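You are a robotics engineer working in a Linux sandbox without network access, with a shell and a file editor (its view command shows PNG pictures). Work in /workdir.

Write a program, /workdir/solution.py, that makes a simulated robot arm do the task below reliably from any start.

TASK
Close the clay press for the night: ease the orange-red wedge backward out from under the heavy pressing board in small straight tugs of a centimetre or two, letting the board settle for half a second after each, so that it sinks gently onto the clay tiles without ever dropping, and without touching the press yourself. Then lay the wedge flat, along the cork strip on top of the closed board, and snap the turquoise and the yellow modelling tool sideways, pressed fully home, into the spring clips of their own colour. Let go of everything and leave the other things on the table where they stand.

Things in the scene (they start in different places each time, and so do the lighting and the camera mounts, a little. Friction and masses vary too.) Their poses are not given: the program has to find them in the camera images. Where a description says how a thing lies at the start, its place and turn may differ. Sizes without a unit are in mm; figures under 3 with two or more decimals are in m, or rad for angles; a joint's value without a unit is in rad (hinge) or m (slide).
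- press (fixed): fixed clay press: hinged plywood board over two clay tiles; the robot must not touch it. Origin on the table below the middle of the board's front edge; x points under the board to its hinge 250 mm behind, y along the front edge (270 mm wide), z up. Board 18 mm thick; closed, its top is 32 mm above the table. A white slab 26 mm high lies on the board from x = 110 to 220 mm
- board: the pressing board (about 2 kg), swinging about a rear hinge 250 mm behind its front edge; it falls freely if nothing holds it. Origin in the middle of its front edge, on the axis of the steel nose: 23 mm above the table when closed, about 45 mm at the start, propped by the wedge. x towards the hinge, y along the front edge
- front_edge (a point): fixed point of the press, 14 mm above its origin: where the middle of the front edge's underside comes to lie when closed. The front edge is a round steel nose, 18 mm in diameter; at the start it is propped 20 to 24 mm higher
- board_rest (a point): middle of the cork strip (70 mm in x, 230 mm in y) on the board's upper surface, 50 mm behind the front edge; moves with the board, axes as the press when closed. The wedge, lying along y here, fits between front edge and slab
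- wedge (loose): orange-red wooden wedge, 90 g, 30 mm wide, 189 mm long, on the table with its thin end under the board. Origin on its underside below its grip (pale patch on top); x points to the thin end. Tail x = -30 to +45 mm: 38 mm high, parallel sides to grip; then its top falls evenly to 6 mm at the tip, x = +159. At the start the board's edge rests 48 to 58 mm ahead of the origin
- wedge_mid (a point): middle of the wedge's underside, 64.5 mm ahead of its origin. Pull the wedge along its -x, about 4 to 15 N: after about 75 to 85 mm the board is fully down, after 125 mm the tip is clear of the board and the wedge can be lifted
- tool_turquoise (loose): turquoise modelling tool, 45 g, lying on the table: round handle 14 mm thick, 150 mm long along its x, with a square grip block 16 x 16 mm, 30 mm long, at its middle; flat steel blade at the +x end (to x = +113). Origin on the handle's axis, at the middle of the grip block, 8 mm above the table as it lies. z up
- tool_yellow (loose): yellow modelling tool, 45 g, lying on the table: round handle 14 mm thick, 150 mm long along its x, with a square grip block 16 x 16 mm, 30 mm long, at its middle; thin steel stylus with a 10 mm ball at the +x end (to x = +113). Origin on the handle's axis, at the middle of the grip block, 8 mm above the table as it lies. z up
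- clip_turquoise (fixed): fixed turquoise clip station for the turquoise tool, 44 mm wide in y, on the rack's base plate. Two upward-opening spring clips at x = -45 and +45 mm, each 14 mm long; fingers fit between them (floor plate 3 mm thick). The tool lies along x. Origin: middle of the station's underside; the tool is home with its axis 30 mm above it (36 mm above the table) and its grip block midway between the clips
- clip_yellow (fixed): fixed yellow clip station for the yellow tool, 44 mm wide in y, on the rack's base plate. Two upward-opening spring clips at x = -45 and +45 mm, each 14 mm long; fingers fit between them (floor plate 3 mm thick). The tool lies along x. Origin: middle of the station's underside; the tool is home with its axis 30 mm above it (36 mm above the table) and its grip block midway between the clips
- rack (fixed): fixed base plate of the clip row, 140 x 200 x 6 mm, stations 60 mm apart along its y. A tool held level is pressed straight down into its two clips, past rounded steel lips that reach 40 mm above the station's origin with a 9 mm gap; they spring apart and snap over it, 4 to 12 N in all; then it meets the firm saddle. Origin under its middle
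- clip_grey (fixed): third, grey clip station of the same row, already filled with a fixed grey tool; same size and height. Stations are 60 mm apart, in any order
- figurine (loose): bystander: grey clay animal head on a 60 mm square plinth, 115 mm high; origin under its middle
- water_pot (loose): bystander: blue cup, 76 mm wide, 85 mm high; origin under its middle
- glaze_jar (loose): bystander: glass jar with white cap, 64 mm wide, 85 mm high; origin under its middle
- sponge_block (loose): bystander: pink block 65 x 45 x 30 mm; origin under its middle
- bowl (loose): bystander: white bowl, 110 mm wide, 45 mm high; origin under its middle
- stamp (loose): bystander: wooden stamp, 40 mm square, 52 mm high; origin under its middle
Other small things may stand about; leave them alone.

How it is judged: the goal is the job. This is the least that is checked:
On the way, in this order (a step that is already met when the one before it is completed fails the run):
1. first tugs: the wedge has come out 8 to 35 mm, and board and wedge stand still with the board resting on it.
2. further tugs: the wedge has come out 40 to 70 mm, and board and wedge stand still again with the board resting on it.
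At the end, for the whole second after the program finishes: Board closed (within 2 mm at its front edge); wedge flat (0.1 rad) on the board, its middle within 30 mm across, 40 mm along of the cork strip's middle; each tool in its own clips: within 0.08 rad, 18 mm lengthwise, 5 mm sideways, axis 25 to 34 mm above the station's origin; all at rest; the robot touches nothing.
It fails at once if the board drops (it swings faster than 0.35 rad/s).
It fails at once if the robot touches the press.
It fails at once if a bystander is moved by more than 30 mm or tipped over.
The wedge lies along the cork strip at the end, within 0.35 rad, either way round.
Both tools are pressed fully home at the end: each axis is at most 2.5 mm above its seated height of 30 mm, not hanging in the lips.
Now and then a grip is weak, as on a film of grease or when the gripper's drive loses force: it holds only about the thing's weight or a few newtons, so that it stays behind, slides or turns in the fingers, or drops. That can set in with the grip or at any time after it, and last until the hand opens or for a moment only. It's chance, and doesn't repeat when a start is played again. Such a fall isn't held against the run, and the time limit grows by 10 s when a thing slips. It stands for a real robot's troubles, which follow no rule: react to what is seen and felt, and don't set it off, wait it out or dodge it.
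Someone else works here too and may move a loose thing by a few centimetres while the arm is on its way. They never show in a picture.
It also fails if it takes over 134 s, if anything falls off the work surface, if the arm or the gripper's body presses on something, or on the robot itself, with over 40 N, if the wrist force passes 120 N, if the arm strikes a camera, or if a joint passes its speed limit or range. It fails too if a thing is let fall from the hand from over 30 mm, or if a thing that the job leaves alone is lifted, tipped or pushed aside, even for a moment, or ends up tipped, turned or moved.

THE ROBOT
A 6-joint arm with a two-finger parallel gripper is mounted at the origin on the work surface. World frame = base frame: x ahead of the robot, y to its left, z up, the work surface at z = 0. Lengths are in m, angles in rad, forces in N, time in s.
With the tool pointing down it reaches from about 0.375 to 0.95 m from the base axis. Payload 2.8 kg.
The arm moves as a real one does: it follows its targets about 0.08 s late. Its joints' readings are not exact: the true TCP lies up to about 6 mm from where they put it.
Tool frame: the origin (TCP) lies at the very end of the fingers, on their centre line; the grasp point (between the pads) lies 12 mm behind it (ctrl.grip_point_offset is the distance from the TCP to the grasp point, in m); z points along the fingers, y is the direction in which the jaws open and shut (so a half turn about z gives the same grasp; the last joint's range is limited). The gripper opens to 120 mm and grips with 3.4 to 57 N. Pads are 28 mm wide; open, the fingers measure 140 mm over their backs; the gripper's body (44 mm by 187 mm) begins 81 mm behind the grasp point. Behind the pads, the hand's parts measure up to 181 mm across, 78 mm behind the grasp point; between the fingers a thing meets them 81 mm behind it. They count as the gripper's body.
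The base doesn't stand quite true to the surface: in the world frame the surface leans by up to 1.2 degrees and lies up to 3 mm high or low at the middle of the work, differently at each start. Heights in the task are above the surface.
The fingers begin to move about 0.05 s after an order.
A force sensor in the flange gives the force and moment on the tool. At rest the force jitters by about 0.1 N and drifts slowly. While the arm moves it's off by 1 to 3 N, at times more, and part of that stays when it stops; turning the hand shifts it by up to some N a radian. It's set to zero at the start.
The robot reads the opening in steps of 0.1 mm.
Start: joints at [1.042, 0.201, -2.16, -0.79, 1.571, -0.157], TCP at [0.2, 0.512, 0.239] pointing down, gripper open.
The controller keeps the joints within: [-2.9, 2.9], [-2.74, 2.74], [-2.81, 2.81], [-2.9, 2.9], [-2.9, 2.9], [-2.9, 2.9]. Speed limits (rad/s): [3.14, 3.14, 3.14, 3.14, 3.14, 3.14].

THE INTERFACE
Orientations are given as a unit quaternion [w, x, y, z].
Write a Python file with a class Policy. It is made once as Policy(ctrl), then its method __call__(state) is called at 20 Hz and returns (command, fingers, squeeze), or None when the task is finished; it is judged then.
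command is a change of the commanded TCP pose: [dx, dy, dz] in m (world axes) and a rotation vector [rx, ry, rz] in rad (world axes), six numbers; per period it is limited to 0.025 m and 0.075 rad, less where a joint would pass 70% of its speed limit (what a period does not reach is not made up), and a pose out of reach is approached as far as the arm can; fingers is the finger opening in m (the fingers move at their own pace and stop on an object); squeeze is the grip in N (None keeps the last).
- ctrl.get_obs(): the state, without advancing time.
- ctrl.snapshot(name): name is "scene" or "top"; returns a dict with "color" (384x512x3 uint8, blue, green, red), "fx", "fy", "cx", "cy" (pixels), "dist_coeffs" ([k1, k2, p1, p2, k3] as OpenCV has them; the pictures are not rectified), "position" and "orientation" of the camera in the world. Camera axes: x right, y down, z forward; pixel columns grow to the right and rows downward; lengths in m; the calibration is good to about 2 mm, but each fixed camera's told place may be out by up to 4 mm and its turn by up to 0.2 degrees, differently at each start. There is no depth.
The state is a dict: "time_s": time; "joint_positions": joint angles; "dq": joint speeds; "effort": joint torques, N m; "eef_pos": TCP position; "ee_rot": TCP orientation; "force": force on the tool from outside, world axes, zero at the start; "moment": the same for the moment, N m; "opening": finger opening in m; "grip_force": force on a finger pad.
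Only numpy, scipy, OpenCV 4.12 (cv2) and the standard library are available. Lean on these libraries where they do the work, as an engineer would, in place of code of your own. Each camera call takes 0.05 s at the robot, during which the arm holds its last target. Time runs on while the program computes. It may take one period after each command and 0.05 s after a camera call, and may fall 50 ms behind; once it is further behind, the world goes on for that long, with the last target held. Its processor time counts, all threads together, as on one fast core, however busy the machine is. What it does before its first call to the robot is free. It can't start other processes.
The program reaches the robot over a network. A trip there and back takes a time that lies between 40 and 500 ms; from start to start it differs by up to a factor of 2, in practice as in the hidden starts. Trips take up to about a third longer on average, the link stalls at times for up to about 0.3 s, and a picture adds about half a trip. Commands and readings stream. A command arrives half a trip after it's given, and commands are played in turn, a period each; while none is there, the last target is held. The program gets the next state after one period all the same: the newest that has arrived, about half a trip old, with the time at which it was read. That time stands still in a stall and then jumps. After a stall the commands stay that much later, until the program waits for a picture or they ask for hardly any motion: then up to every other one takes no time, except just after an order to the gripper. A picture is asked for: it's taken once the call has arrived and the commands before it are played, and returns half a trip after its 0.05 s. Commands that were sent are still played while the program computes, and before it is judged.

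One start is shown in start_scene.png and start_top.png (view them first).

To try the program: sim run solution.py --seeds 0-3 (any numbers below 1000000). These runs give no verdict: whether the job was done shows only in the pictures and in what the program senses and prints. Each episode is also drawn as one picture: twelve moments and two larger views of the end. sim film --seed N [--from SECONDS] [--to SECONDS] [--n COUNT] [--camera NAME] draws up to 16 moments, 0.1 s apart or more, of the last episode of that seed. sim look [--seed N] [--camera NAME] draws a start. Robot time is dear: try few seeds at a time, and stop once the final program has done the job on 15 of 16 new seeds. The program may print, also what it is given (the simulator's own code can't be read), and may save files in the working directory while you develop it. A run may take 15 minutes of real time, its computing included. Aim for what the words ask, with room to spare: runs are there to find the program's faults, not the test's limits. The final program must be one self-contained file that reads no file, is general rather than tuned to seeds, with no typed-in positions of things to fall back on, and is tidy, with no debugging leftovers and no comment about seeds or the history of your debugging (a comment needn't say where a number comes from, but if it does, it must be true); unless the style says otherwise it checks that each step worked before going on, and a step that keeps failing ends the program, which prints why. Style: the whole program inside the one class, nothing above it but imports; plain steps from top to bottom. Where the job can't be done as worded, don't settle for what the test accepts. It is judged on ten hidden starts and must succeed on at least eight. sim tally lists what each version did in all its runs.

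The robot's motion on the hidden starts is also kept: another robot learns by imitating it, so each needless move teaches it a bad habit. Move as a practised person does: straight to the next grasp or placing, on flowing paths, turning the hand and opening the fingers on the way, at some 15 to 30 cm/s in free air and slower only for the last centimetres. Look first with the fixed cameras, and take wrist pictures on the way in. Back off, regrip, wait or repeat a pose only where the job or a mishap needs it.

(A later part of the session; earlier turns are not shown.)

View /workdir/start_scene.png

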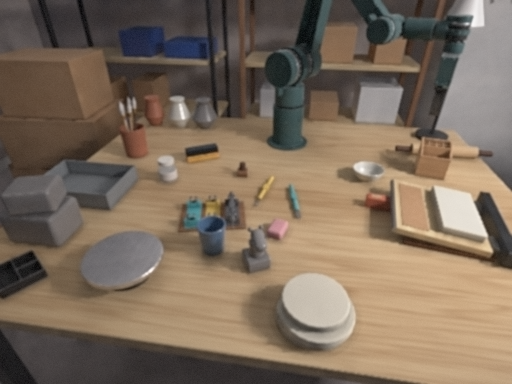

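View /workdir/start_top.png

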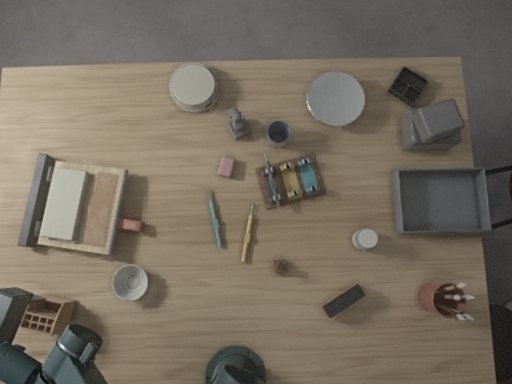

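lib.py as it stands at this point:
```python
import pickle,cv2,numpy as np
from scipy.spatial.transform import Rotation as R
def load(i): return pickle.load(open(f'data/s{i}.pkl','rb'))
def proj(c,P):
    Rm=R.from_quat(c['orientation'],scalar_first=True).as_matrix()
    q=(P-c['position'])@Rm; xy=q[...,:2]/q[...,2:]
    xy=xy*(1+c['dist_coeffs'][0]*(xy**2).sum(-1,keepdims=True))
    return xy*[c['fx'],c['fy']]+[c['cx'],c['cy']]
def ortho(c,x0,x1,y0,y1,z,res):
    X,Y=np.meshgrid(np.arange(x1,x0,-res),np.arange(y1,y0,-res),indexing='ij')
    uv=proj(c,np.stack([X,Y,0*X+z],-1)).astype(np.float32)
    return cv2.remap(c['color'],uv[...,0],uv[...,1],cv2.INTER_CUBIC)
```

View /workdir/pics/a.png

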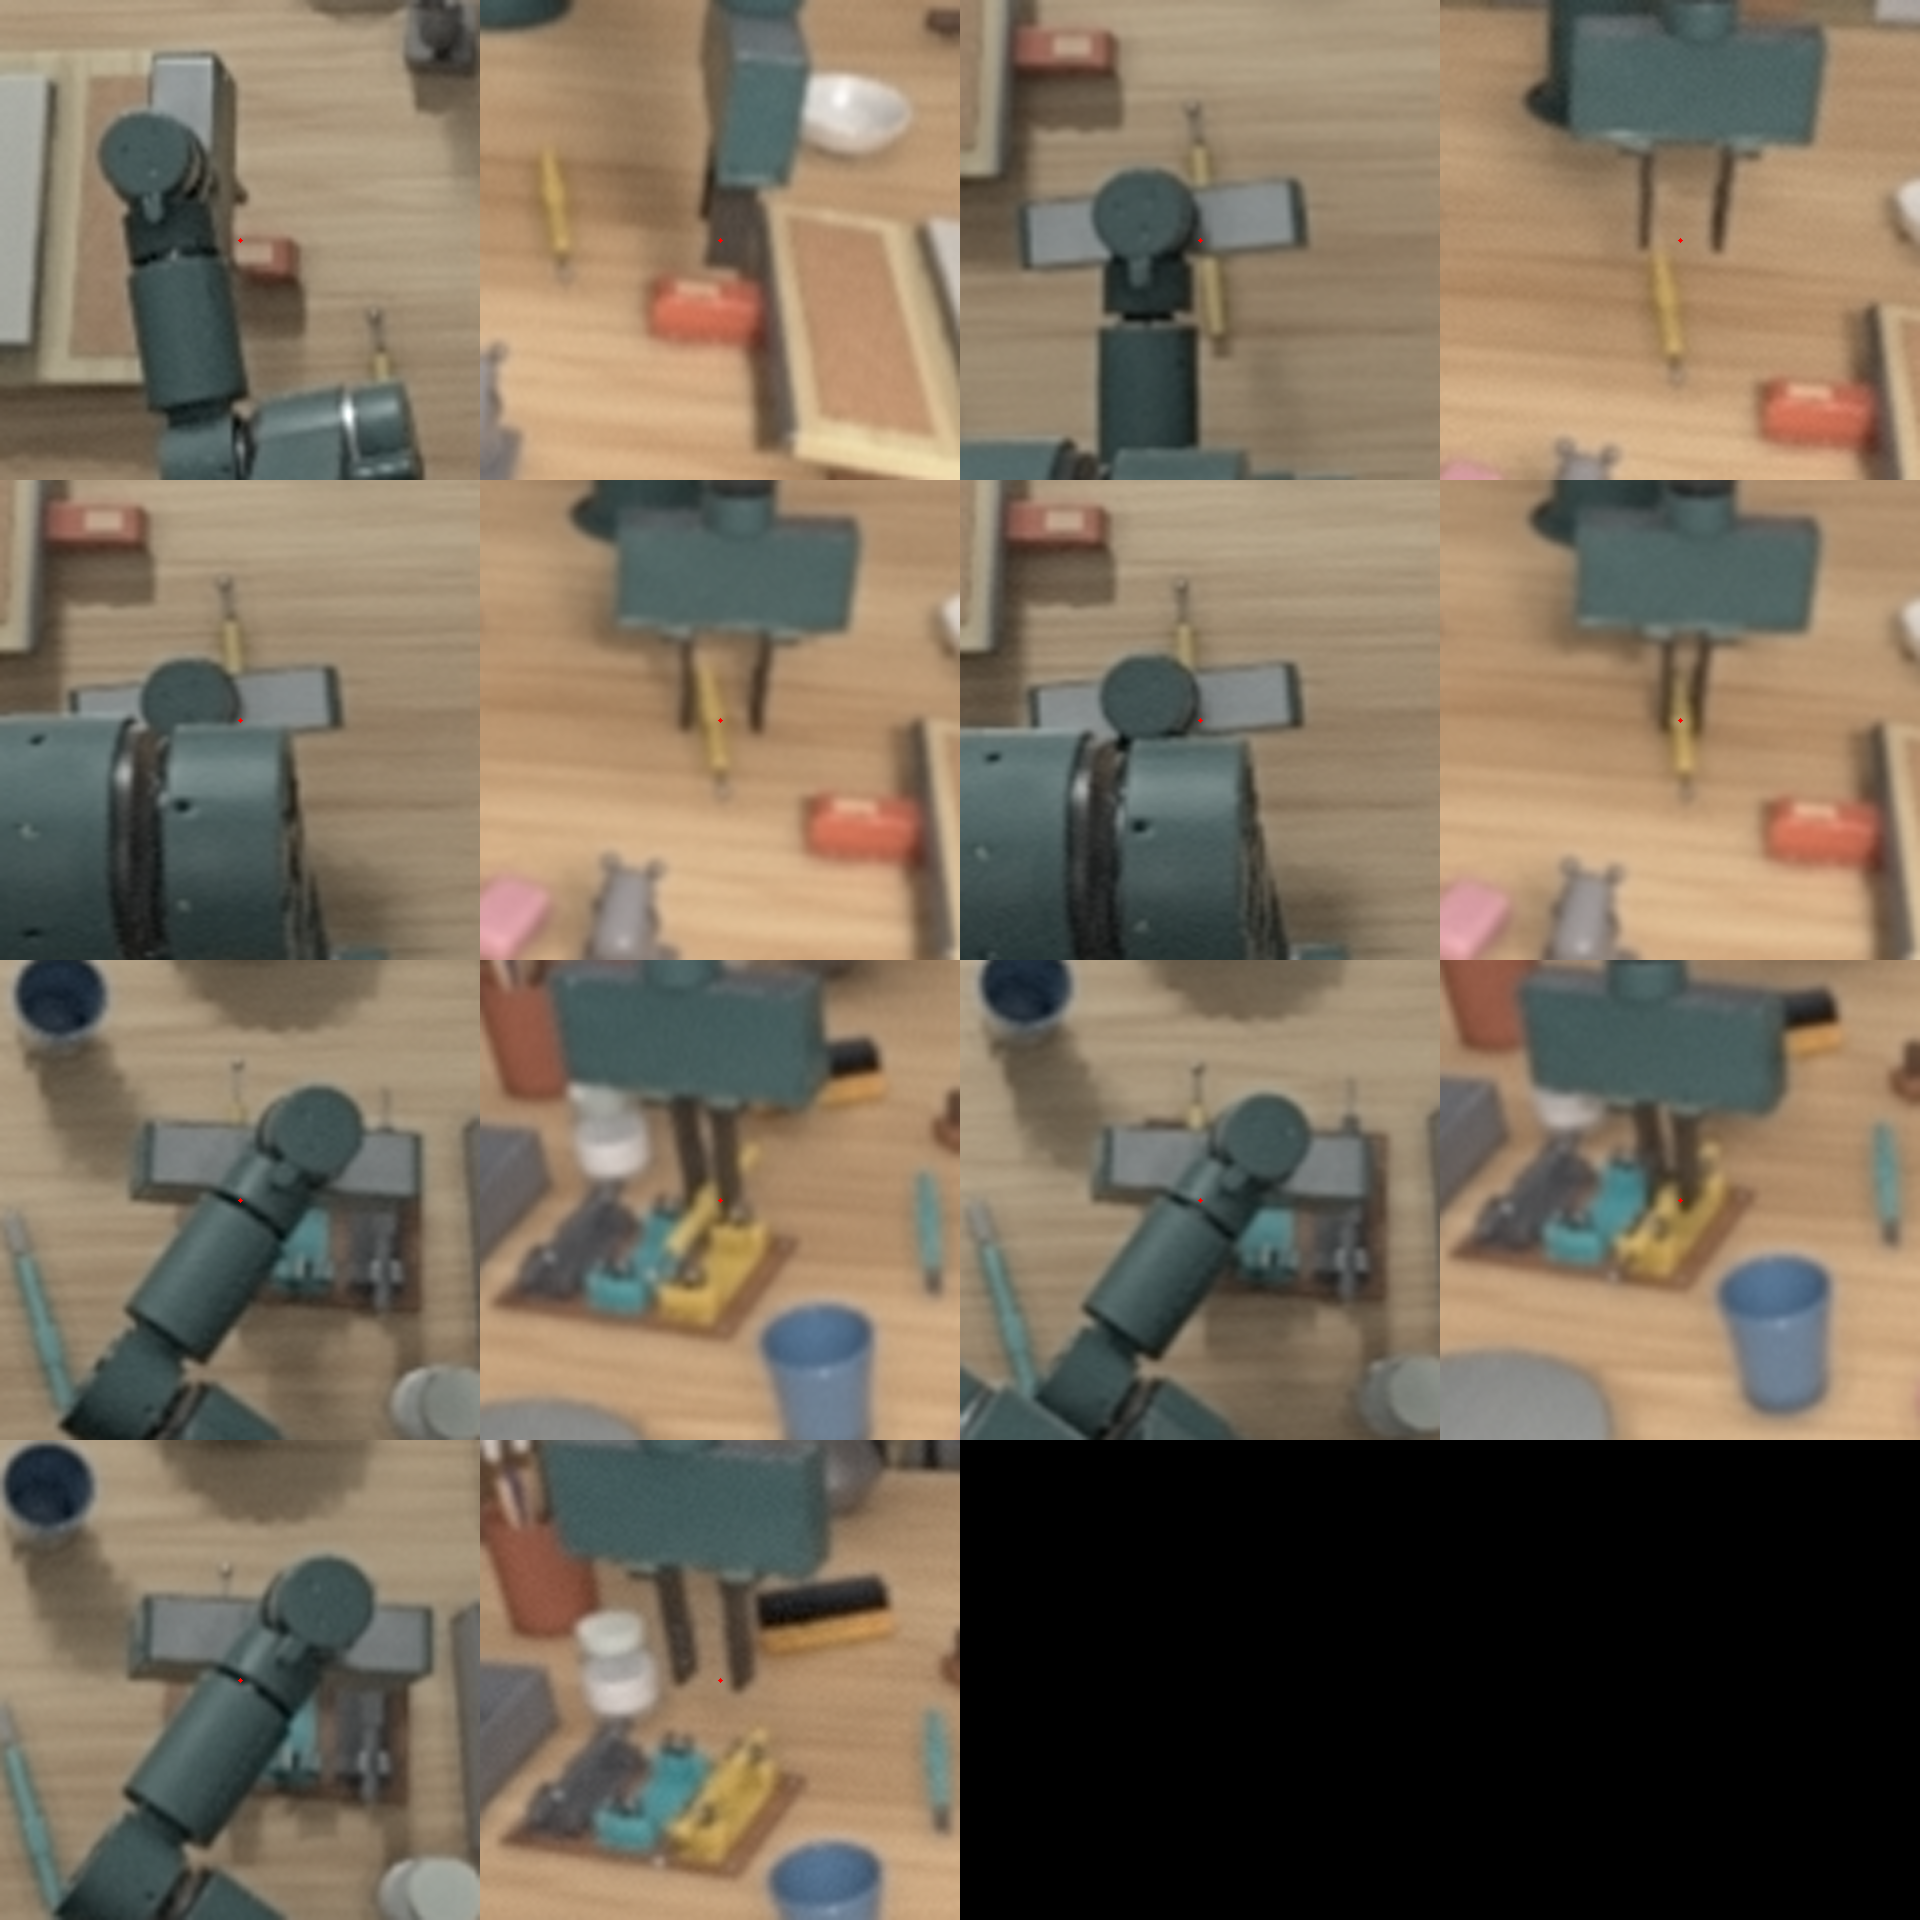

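```bash
cd /workdir; cat > vis.py <<'E'
from itertools import product
import cv2
import numpy as np
from scipy.spatial.transform import Rotation
class V:
    def __init__(self):
        cv2.setNumThreads(1)
        self.plane = np.zeros(3)
        self.scene_shift = 0.0
        self.wood = {}
    # ------------------------------------------------------------------ seeing

    def picture(self, name):
        """Take a picture and split it into colour maps in which bare table, lit or shaded, is 0."""
        view = dict(self.ctrl.snapshot(name), name=name)
        view["axes"] = Rotation.from_quat(view["orientation"], scalar_first=True).as_matrix()
        image = view["color"].astype(np.float32)
        work_area = np.stack(np.mgrid[0.35:0.8:0.01, -0.4:0.4:0.01, 0:1], -1)[:, :, 0]
        wood = np.median(self.sample(image, self.project(view, work_area)), axis=(0, 1))
        b, g, r = cv2.split(image / wood)
        view["brightness"] = np.maximum((b + g + r) / 3, 0.3)
        view["red"] = r - np.maximum(g, b)
        view["yellow"] = np.minimum(r, g) - b
        view["turquoise"] = g - r - 0.7 * np.maximum(b - g, 0)
        view["grey"] = b - r
        view["dark"] = -r
        return view

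    def project(self, view, points):
        """Pixel positions of points in the world."""
        shift = self.scene_shift if view["name"] == "scene" else 0.0
        rays = (points - view["position"] + [0, shift, 0]) @ view["axes"]
        xy = rays[..., :2] / rays[..., 2:]
        xy *= 1 + view["dist_coeffs"][0] * (xy ** 2).sum(-1, keepdims=True)
        return xy * [view["fx"], view["fy"]] + [view["cx"], view["cy"]]

    @staticmethod
    def sample(image, pixels):
        return cv2.remap(image, pixels.astype(np.float32), None, cv2.INTER_CUBIC,
                         borderMode=cv2.BORDER_REPLICATE)

    def search(self, view, colour, size, centre, reach, yaws):
        """Rough pose and score (0 to 1) of the best bar of this colour and size around a point."""
        cell = 0.004
        length, width = (2 * int(side / cell / 2) + 1 for side in size)
        rim = length // 2 + 4
        half = int(reach / cell) + rim
        rows, columns = np.mgrid[-half:half + 1, -half:half + 1] * cell
        pixels = self.project(view, centre + np.dstack([columns, rows, 0 * rows]))
        if colour == "white":
            tint = np.minimum(view["grey"] * 10, view["brightness"])
        else:
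            tint = (view[colour] / view["brightness"] - 0.1) / 0.3
        plan = self.sample(np.clip(tint, 0, 1), pixels)
        found = []
        for yaw in yaws:
            turn = cv2.getRotationMatrix2D((half, half), np.degrees(yaw), 1)
            turned = cv2.warpAffine(plan, turn, plan.shape)
            sides, ends = cv2.blur(turned, (length, 3)), cv2.blur(turned, (3, width))
            sides = np.maximum(np.roll(sides, width // 2 + 3, 0), np.roll(sides, -(width // 2 + 3), 0))
            ends = np.roll(ends, length // 2 + 3, 1) + np.roll(ends, -(length // 2 + 3), 1)
            scores = cv2.blur(turned, (length, width)) - sides - 0.2 * ends
            _, score, _, spot = cv2.minMaxLoc(scores[rim:-rim, rim:-rim])
            x, y = (np.array(spot) + rim - half) * cell
            found.append((self.pose(centre, yaw) @ self.pose([x, y, 0]), score))
        return max(found, key=lambda pair: pair[1])

    def outline(self, view, parts, pose, covers):
        """Points on a model's visible outline, with their outward directions in the picture and colours."""
        solids = [(colour, self.place(pose, corners)) for colour, corners in parts]
        solids += [(None, corners) for corners in covers]
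        hulls = []
        for colour, corners in solids:
            pixels = self.project(view, corners)
            order = cv2.convexHull(pixels.astype(np.float32), returnPoints=False).ravel()
            edges = np.roll(pixels[order], -1, 0) - pixels[order]
            lengths = np.linalg.norm(edges, axis=1)
            normals = edges[:, ::-1] * [1, -1] / lengths[:, None]
            hulls.append((colour, corners[order], lengths, normals, (normals * pixels[order]).sum(1)))
        for hull in hulls:
            colour, corners, lengths, normals, _ = hull
            if colour is None:
                continue
            ends = np.cumsum(lengths)
            along = np.arange(0.5, ends[-1], 1.0)
            edge = np.searchsorted(ends, along)
            rest = ((ends[edge] - along) / lengths[edge])[:, None]
            points = corners[edge] * rest + np.roll(corners, -1, 0)[edge] * (1 - rest)
            outside = self.project(view, points) + normals[edge]
            free = np.ones(len(points), bool)
            for other in hulls:
                if other is not hull:
                    free &= (outside @ other[3].T - other[4]).max(1) > 0.5
            if free.any():
                yield points[free], normals[edge][free], colour

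    def fit(self, views, parts, guess, spread, covers=()):
        """Pull a model's outline onto the colour edges in the views."""
        steps = np.arange(-4, 4.01, 0.25)
        spread = np.array(spread, float)
        pose, change = guess.copy(), np.zeros(7)
        for tolerance in (2.0, 1.0, 0.6, 0.4, 0.4):
            rows, gaps, weights = [np.zeros((0, 7))], [[]], [[]]
            for view in views:
                is_scene = view["name"] == "scene"
                shifted = self.pose([0, change[6] * is_scene, 0]) @ pose
                for points, normals, colour in self.outline(view, parts, shifted, covers):
                    pixels = self.project(view, points)
                    profile = self.sample(view[colour], pixels[:, None] + normals[:, None] * steps[:, None])
                    fall = profile[:, :-6] - profile[:, 6:]
                    gap = steps[3:-3][fall.argmax(1)]
                    nudged = self.project(view, points[:, None] + 1e-4 * np.eye(3)) - pixels[:, None]
                    slope = np.einsum("nij,nj->ni", nudged, normals) / 1e-4
                    rows.append(np.c_[slope, np.cross(points - pose[:3, 3], slope), slope[:, 1] * is_scene])
                    gaps.append(gap)
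                    weights.append(np.clip(fall.max(1) / 0.05 - 0.7, 0, 1) / (1 + (gap / tolerance) ** 2))
            rows, gaps, weights = np.vstack(rows), np.concatenate(gaps), np.concatenate(weights)
            scaled = rows * spread
            change = spread * np.linalg.solve(scaled.T * weights @ scaled + np.eye(7),
                                              scaled.T * weights @ (gaps + rows @ change))
            pose[:3, 3] = guess[:3, 3] + change[:3]
            pose[:3, :3] = Rotation.from_rotvec(change[3:6]).as_matrix() @ guess[:3, :3]
        return pose, (weights > 0.15).sum() / max(len(weights), 30), change[6]

    @staticmethod
    def pose(position, yaw=0.0):
        c, s = np.cos(yaw), np.sin(yaw)
        x, y, z = position
        return np.array([[c, -s, 0, x], [s, c, 0, y], [0, 0, 1, z], [0, 0, 0, 1.0]])
    @staticmethod
    def place(pose, points):
        return np.asarray(points) @ pose[:3, :3].T + pose[:3, 3]
    @staticmethod
    def yaw(pose):
        return np.arctan2(pose[1, 0], pose[0, 0])
    @staticmethod
    def box(x, y, z):
        return np.array(list(product(x, y, z))) / 1000
    @staticmethod
    def rod(x, radius):
        turns = np.linspace(0, 2 * np.pi, 12, endpoint=False)
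        return np.array([(end, radius * np.cos(t), radius * np.sin(t)) for end in x for t in turns]) / 1000
E
cat > t1.py <<'E'
from lib import *; from vis import V; import time
np.set_printoptions(precision=1,suppress=True,linewidth=200)
class C:
    def __init__(s,d): s.d=d
    def snapshot(s,n): return s.d[n]
def draw(v,view,parts,pose,sh=0,covers=(),S=80,k=5):
    pose=v.pose([0,sh*(view['name']=='scene'),0])@pose
    c=np.round(v.project(view,v.place(pose,np.vstack([p for _,p in parts]).mean(0))))+.5
    im=cv2.resize(cv2.getRectSubPix(view['color'],(S,S),tuple(c)),None,fx=k,fy=k,interpolation=cv2.INTER_CUBIC)
    for P,n,col in v.outline(view,parts,pose,covers):
        for u in (v.project(view,P)-c+S/2)*k-.5: cv2.circle(im,tuple(np.round(u).astype(int).tolist()),0,(255,0,255),-1)
    return im
def station(v,c,y,L=58,H=22,W=22): return [(c,v.box((-L,L),(y-22,y+22),(6,9)))]+[(c,v.box((x-7,x+7),(y-W,y+W),(6,6+H))) for x in(-45,45)]
if __name__=='__main__':
  ims=[];out=[]
  for i in range(12):
    v=V(); v.ctrl=C(load(i)); t=time.time(); vs=[v.picture('top'),v.picture('scene')]; top=vs[0]
    Y=np.arange(-np.pi/2,np.pi/2,.1); S=lambda c,s,z:v.search(top,c,s,np.array([.55,0,z]),.55,Y)
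    res={}
    w,ws=S('red',(.07,.03),.03); sl,ss=S('white',(.22,.11),.065)
    yaw=v.yaw(sl)+np.pi/2
    if (sl-w)[:2,3]@[np.cos(yaw),np.sin(yaw)]<0: yaw+=np.pi
    b=v.pose([*sl[:2,3],.045],yaw)@v.pose([-.167,0,0]); b[:3,:3]=b[:3,:3]@R.from_euler('y',.088).as_matrix()
    res['board']=([('grey',v.box((110,220),(-110,110),(9,35))),('grey',v.rod((-135,135),9)[:,[1,0,2]]),('red',v.box((15,85),(-115,115),(9,9.5)))],b,ss)
    res['wedge']=([('red',v.box((-30,45),(-15,15),(0,38))),(None,v.box((40,120),(-130,130),(30,54)))],v.pose([*w[:2,3],0],yaw)@v.pose([-.007,0,0]),ws)
    st={}
    for c in('yellow','turquoise'):
        res[c]=([(c,v.rod((-75,75),7)),(c,v.box((-15,15),(-8,8),(-8,8)))],*S(c,(.15,.014),.008)); st[c]=S(c,(.11,.044),.015)
    a,b=st['yellow'][0],st['turquoise'][0]; d=(np.linalg.inv(a)@b)[1,3]; k=round(d/.06); a[2,3]=0
    res['rack']=(station(v,'yellow',0)+station(v,'turquoise',60*k),a,min(st['yellow'][1],st['turquoise'][1]))
    row=[];o={'k':k}
    for n,(parts,g,sc) in res.items():
        p,sup,sh=v.fit(vs,parts,g,[.01,.01,.01,.005,.005,.1,.01]); o[n]=(p,sh)
        print(i,n,'%.2f %.2f'%(sc,sup),p[:3,3]*1e3,'yaw %.1f sh %.1f'%(np.degrees(v.yaw(p)),sh*1e3),(p-g)[:2,3]*1e3)
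        row.append(np.vstack([draw(v,x,parts,p,sh,S=130 if n=='board' else 65,k=3 if n=='board' else 6) for x in vs]))
    ims.append(np.hstack(row)); print(time.time()-t); out.append(o)
  pickle.dump(out,open('data/fits.pkl','wb'))
  cv2.imwrite('pics/a.png',np.vstack([ims[1],ims[6]]))
E
python3 t1.py
```

View /workdir/pics/a.png

```text
0 board 0.42 0.40 [513.3 293.4  58.8] yaw 71.4 sh 2.9 [ 3.  -2.1]
0 wedge 0.27 0.00 [ 224.  -589.7    0.3] yaw 68.7 sh 0.0 [ 0.1 -0.6]
0 yellow 0.21 0.46 [439.3   0.2  12.7] yaw 15.4 sh 4.8 [-0.1  1.3]
0 turquoise 0.30 0.81 [552.5 -27.8  16.1] yaw 6.8 sh -0.5 [-1.6  3.9]
0 rack 0.13 0.12 [ 581.5 -214.4   16.5] yaw 30.5 sh -2.8 [-2.4  2.1]
0.939683198928833
1 board 0.37 0.08 [466.4 344.8  35.6] yaw 160.4 sh -0.6 [ 3.1 12.5]
1 wedge 0.50 0.25 [ 231.5 -585.7    3.8] yaw 163.5 sh -11.1 [11.  -3.2]
1 yellow 0.11 0.21 [175.6 602.4   6.6] yaw 76.7 sh 0.3 [-4.7 -3.7]
1 turquoise 0.24 0.65 [ 440.  -162.8   10.1] yaw 14.6 sh -7.4 [ 0.3 -1.5]
1 rack 0.16 0.36 [ 533.7 -314.9  -14.3] yaw -4.4 sh -8.1 [ 0.6 -5.3]
0.7847549915313721
2 board 0.40 0.05 [438.8 446.2  43.6] yaw -152.2 sh -4.8 [0.7 1.4]
2 wedge 0.37 0.23 [230.5 573.9   4. ] yaw -148.9 sh -4.6 [-0.7  0.2]
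2 yellow 0.19 0.41 [ 592.1 -162.4    6.1] yaw 15.5 sh 5.2 [0.1 0.3]
2 turquoise 0.26 0.70 [487.9   7.4   8.1] yaw -12.0 sh 1.3 [-1.1  3. ]
2 rack 0.15 0.19 [218.2 588.3  -8. ] yaw 76.6 sh -2.4 [-7.7 14.1]
0.8213539123535156
3 board 0.52 0.19 [629.9 622.2  36.8] yaw -98.1 sh -0.1 [-14.2   6.2]
3 wedge 0.38 0.46 [215.  599.2 -15.5] yaw -102.9 sh -24.2 [-5.1 23.9]
3 yellow 0.25 0.47 [424.5  89.2   2.5] yaw 15.4 sh 4.1 [ 2.1 -0.2]
3 turquoise 0.23 0.67 [ 570.9 -188.3   11.5] yaw 18.6 sh 1.7 [-2.   2.5]
3 rack 0.16 0.27 [ 484.8 -382.8  -13.8] yaw -4.8 sh 1.5 [ 3.3 -9. ]
1.1579484939575195
4 board 0.48 0.30 [520.9 309.   46.9] yaw 71.0 sh 3.5 [6.2 2.4]
4 wedge 0.34 0.06 [ 212.  -580.9   -7.6] yaw 68.2 sh -1.0 [-3.9  9.2]
4 yellow 0.24 0.45 [489.1 -29.6   8.4] yaw 2.9 sh 3.0 [-1.8  0.1]
4 turquoise 0.33 0.77 [ 590.6 -116.    11.8] yaw -18.4 sh 0.9 [0.9 2.5]
4 rack 0.11 0.15 [ 511.1 -246.3   11. ] yaw 18.8 sh -1.7 [-5.3  1.9]
1.3503239154815674
5 board 0.46 0.40 [585.9 299.9  38.6] yaw 75.8 sh -1.1 [7.6 3.6]
5 wedge 0.43 0.08 [ 213.8 -580.1   -2.9] yaw 74.6 sh -0.1 [-2.3  6.3]
5 yellow 0.16 0.43 [457.9  38.1   6. ] yaw 16.3 sh -0.6 [-1.5  1.7]
5 turquoise 0.26 0.57 [555.6 -72.7   8.1] yaw -18.9 sh -1.0 [0.4 2.3]
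5 rack 0.15 0.05 [224.  601.8  -0.5] yaw 86.5 sh -0.0 [-3.4  2.3]
1.0541954040527344
6 board 0.40 0.29 [525.2 257.   46.8] yaw 77.9 sh 2.2 [-4.   0.7]
6 wedge 0.37 0.07 [ 218.3 -581.5   -3.8] yaw 81.7 sh 0.0 [1. 9.]
6 yellow 0.18 0.20 [152.2 615.4  17.8] yaw 76.6 sh 5.2 [ 2.1 -2.2]
6 turquoise 0.21 0.69 [530.3 -65.5  15.6] yaw 5.5 sh 1.1 [-0.2  1.6]
6 rack 0.13 0.25 [ 617.9 -204.9   -9.2] yaw -11.8 sh -5.1 [ 1.3 -2.6]
1.1597158908843994
7 board 0.35 0.38 [527.4 392.4  55. ] yaw 75.3 sh 3.6 [ 4.8 -2.3]
7 wedge 0.33 0.04 [ 219.  -588.5   -0.4] yaw 74.5 sh 0.0 [-1.5  1.3]
7 yellow 0.27 0.42 [602.8 -59.7  11. ] yaw -13.7 sh 5.4 [-0.9  0.9]
7 turquoise 0.29 0.72 [ 433.3 -119.7    7.3] yaw -17.4 sh 2.3 [-0.1  1.5]
7 rack 0.10 0.24 [ 638.  -261.6   -7.5] yaw -18.7 sh -1.3 [-3.2  0.2]
1.156886100769043
8 board 0.44 0.36 [537.  247.6  48. ] yaw 84.5 sh -2.8 [-2.1  5.2]
8 wedge 0.40 0.05 [ 217.4 -590.2   -0.1] yaw 85.9 sh 0.0 [-0.5  0.3]
8 yellow 0.21 0.37 [ 464.7 -185.2    7. ] yaw -17.2 sh 4.6 [0.1 2.8]
8 turquoise 0.30 0.67 [ 485.5 -100.7    9.9] yaw -6.4 sh 3.3 [-1.   3.1]
8 rack 0.10 0.16 [ 502.3 -314.5    2.3] yaw -23.1 sh 9.4 [ 2.8 -3.6]
1.3209092617034912
9 board 0.36 0.10 [156.5 383.8  57.2] yaw -8.9 sh 0.9 [0.4 8.4]
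9 wedge 0.36 0.28 [230.  566.2  -3.1] yaw -11.4 sh 0.0 [ 5.6 -5.5]
9 yellow 0.18 0.45 [610.8  20.4   5.8] yaw 23.7 sh 7.1 [-0.7  1. ]
9 turquoise 0.27 0.81 [519.4 -71.3  11.5] yaw -9.0 sh 1.7 [-1.2  4.8]
9 rack 0.14 0.10 [220.7 582.5 -10.8] yaw 80.4 sh -1.6 [-8.2 13.2]
1.3848366737365723
10 board 0.37 0.07 [ 627.9 -435.3   36.5] yaw 92.1 sh 7.7 [17.4 -5.9]
10 wedge 0.43 0.05 [ 224.6 -587.8   -2.9] yaw 91.4 sh 0.0 [2.  2.3]
10 yellow 0.20 0.41 [ 515.6 -102.9    1.8] yaw 3.0 sh 3.4 [2.5 2.3]
10 turquoise 0.16 0.47 [555.7  96.2   9.3] yaw 13.4 sh 4.5 [-5.5  3.3]
10 rack 0.14 0.19 [ 603.1 -361.3    6.9] yaw 2.6 sh 6.2 [-1.8 -1.4]
1.1067311763763428
11 board 0.40 0.31 [487.1 169.9  44.6] yaw 71.1 sh -0.9 [6.  4.8]
11 wedge 0.31 0.06 [ 211.5 -587.3   -0.7] yaw 68.3 sh 0.0 [-4.4  2.8]
11 yellow 0.20 0.43 [557.6 -57.8   3.9] yaw 2.8 sh -0.2 [1.9 2.1]
11 turquoise 0.27 0.64 [ 479.3 -188.5    8.9] yaw -16.4 sh 1.1 [-0.7  3.8]
11 rack 0.10 0.13 [ 462.6 -319.4  -10.8] yaw -6.5 sh -7.5 [-4.6 -6.1]
1.3812637329101562
```

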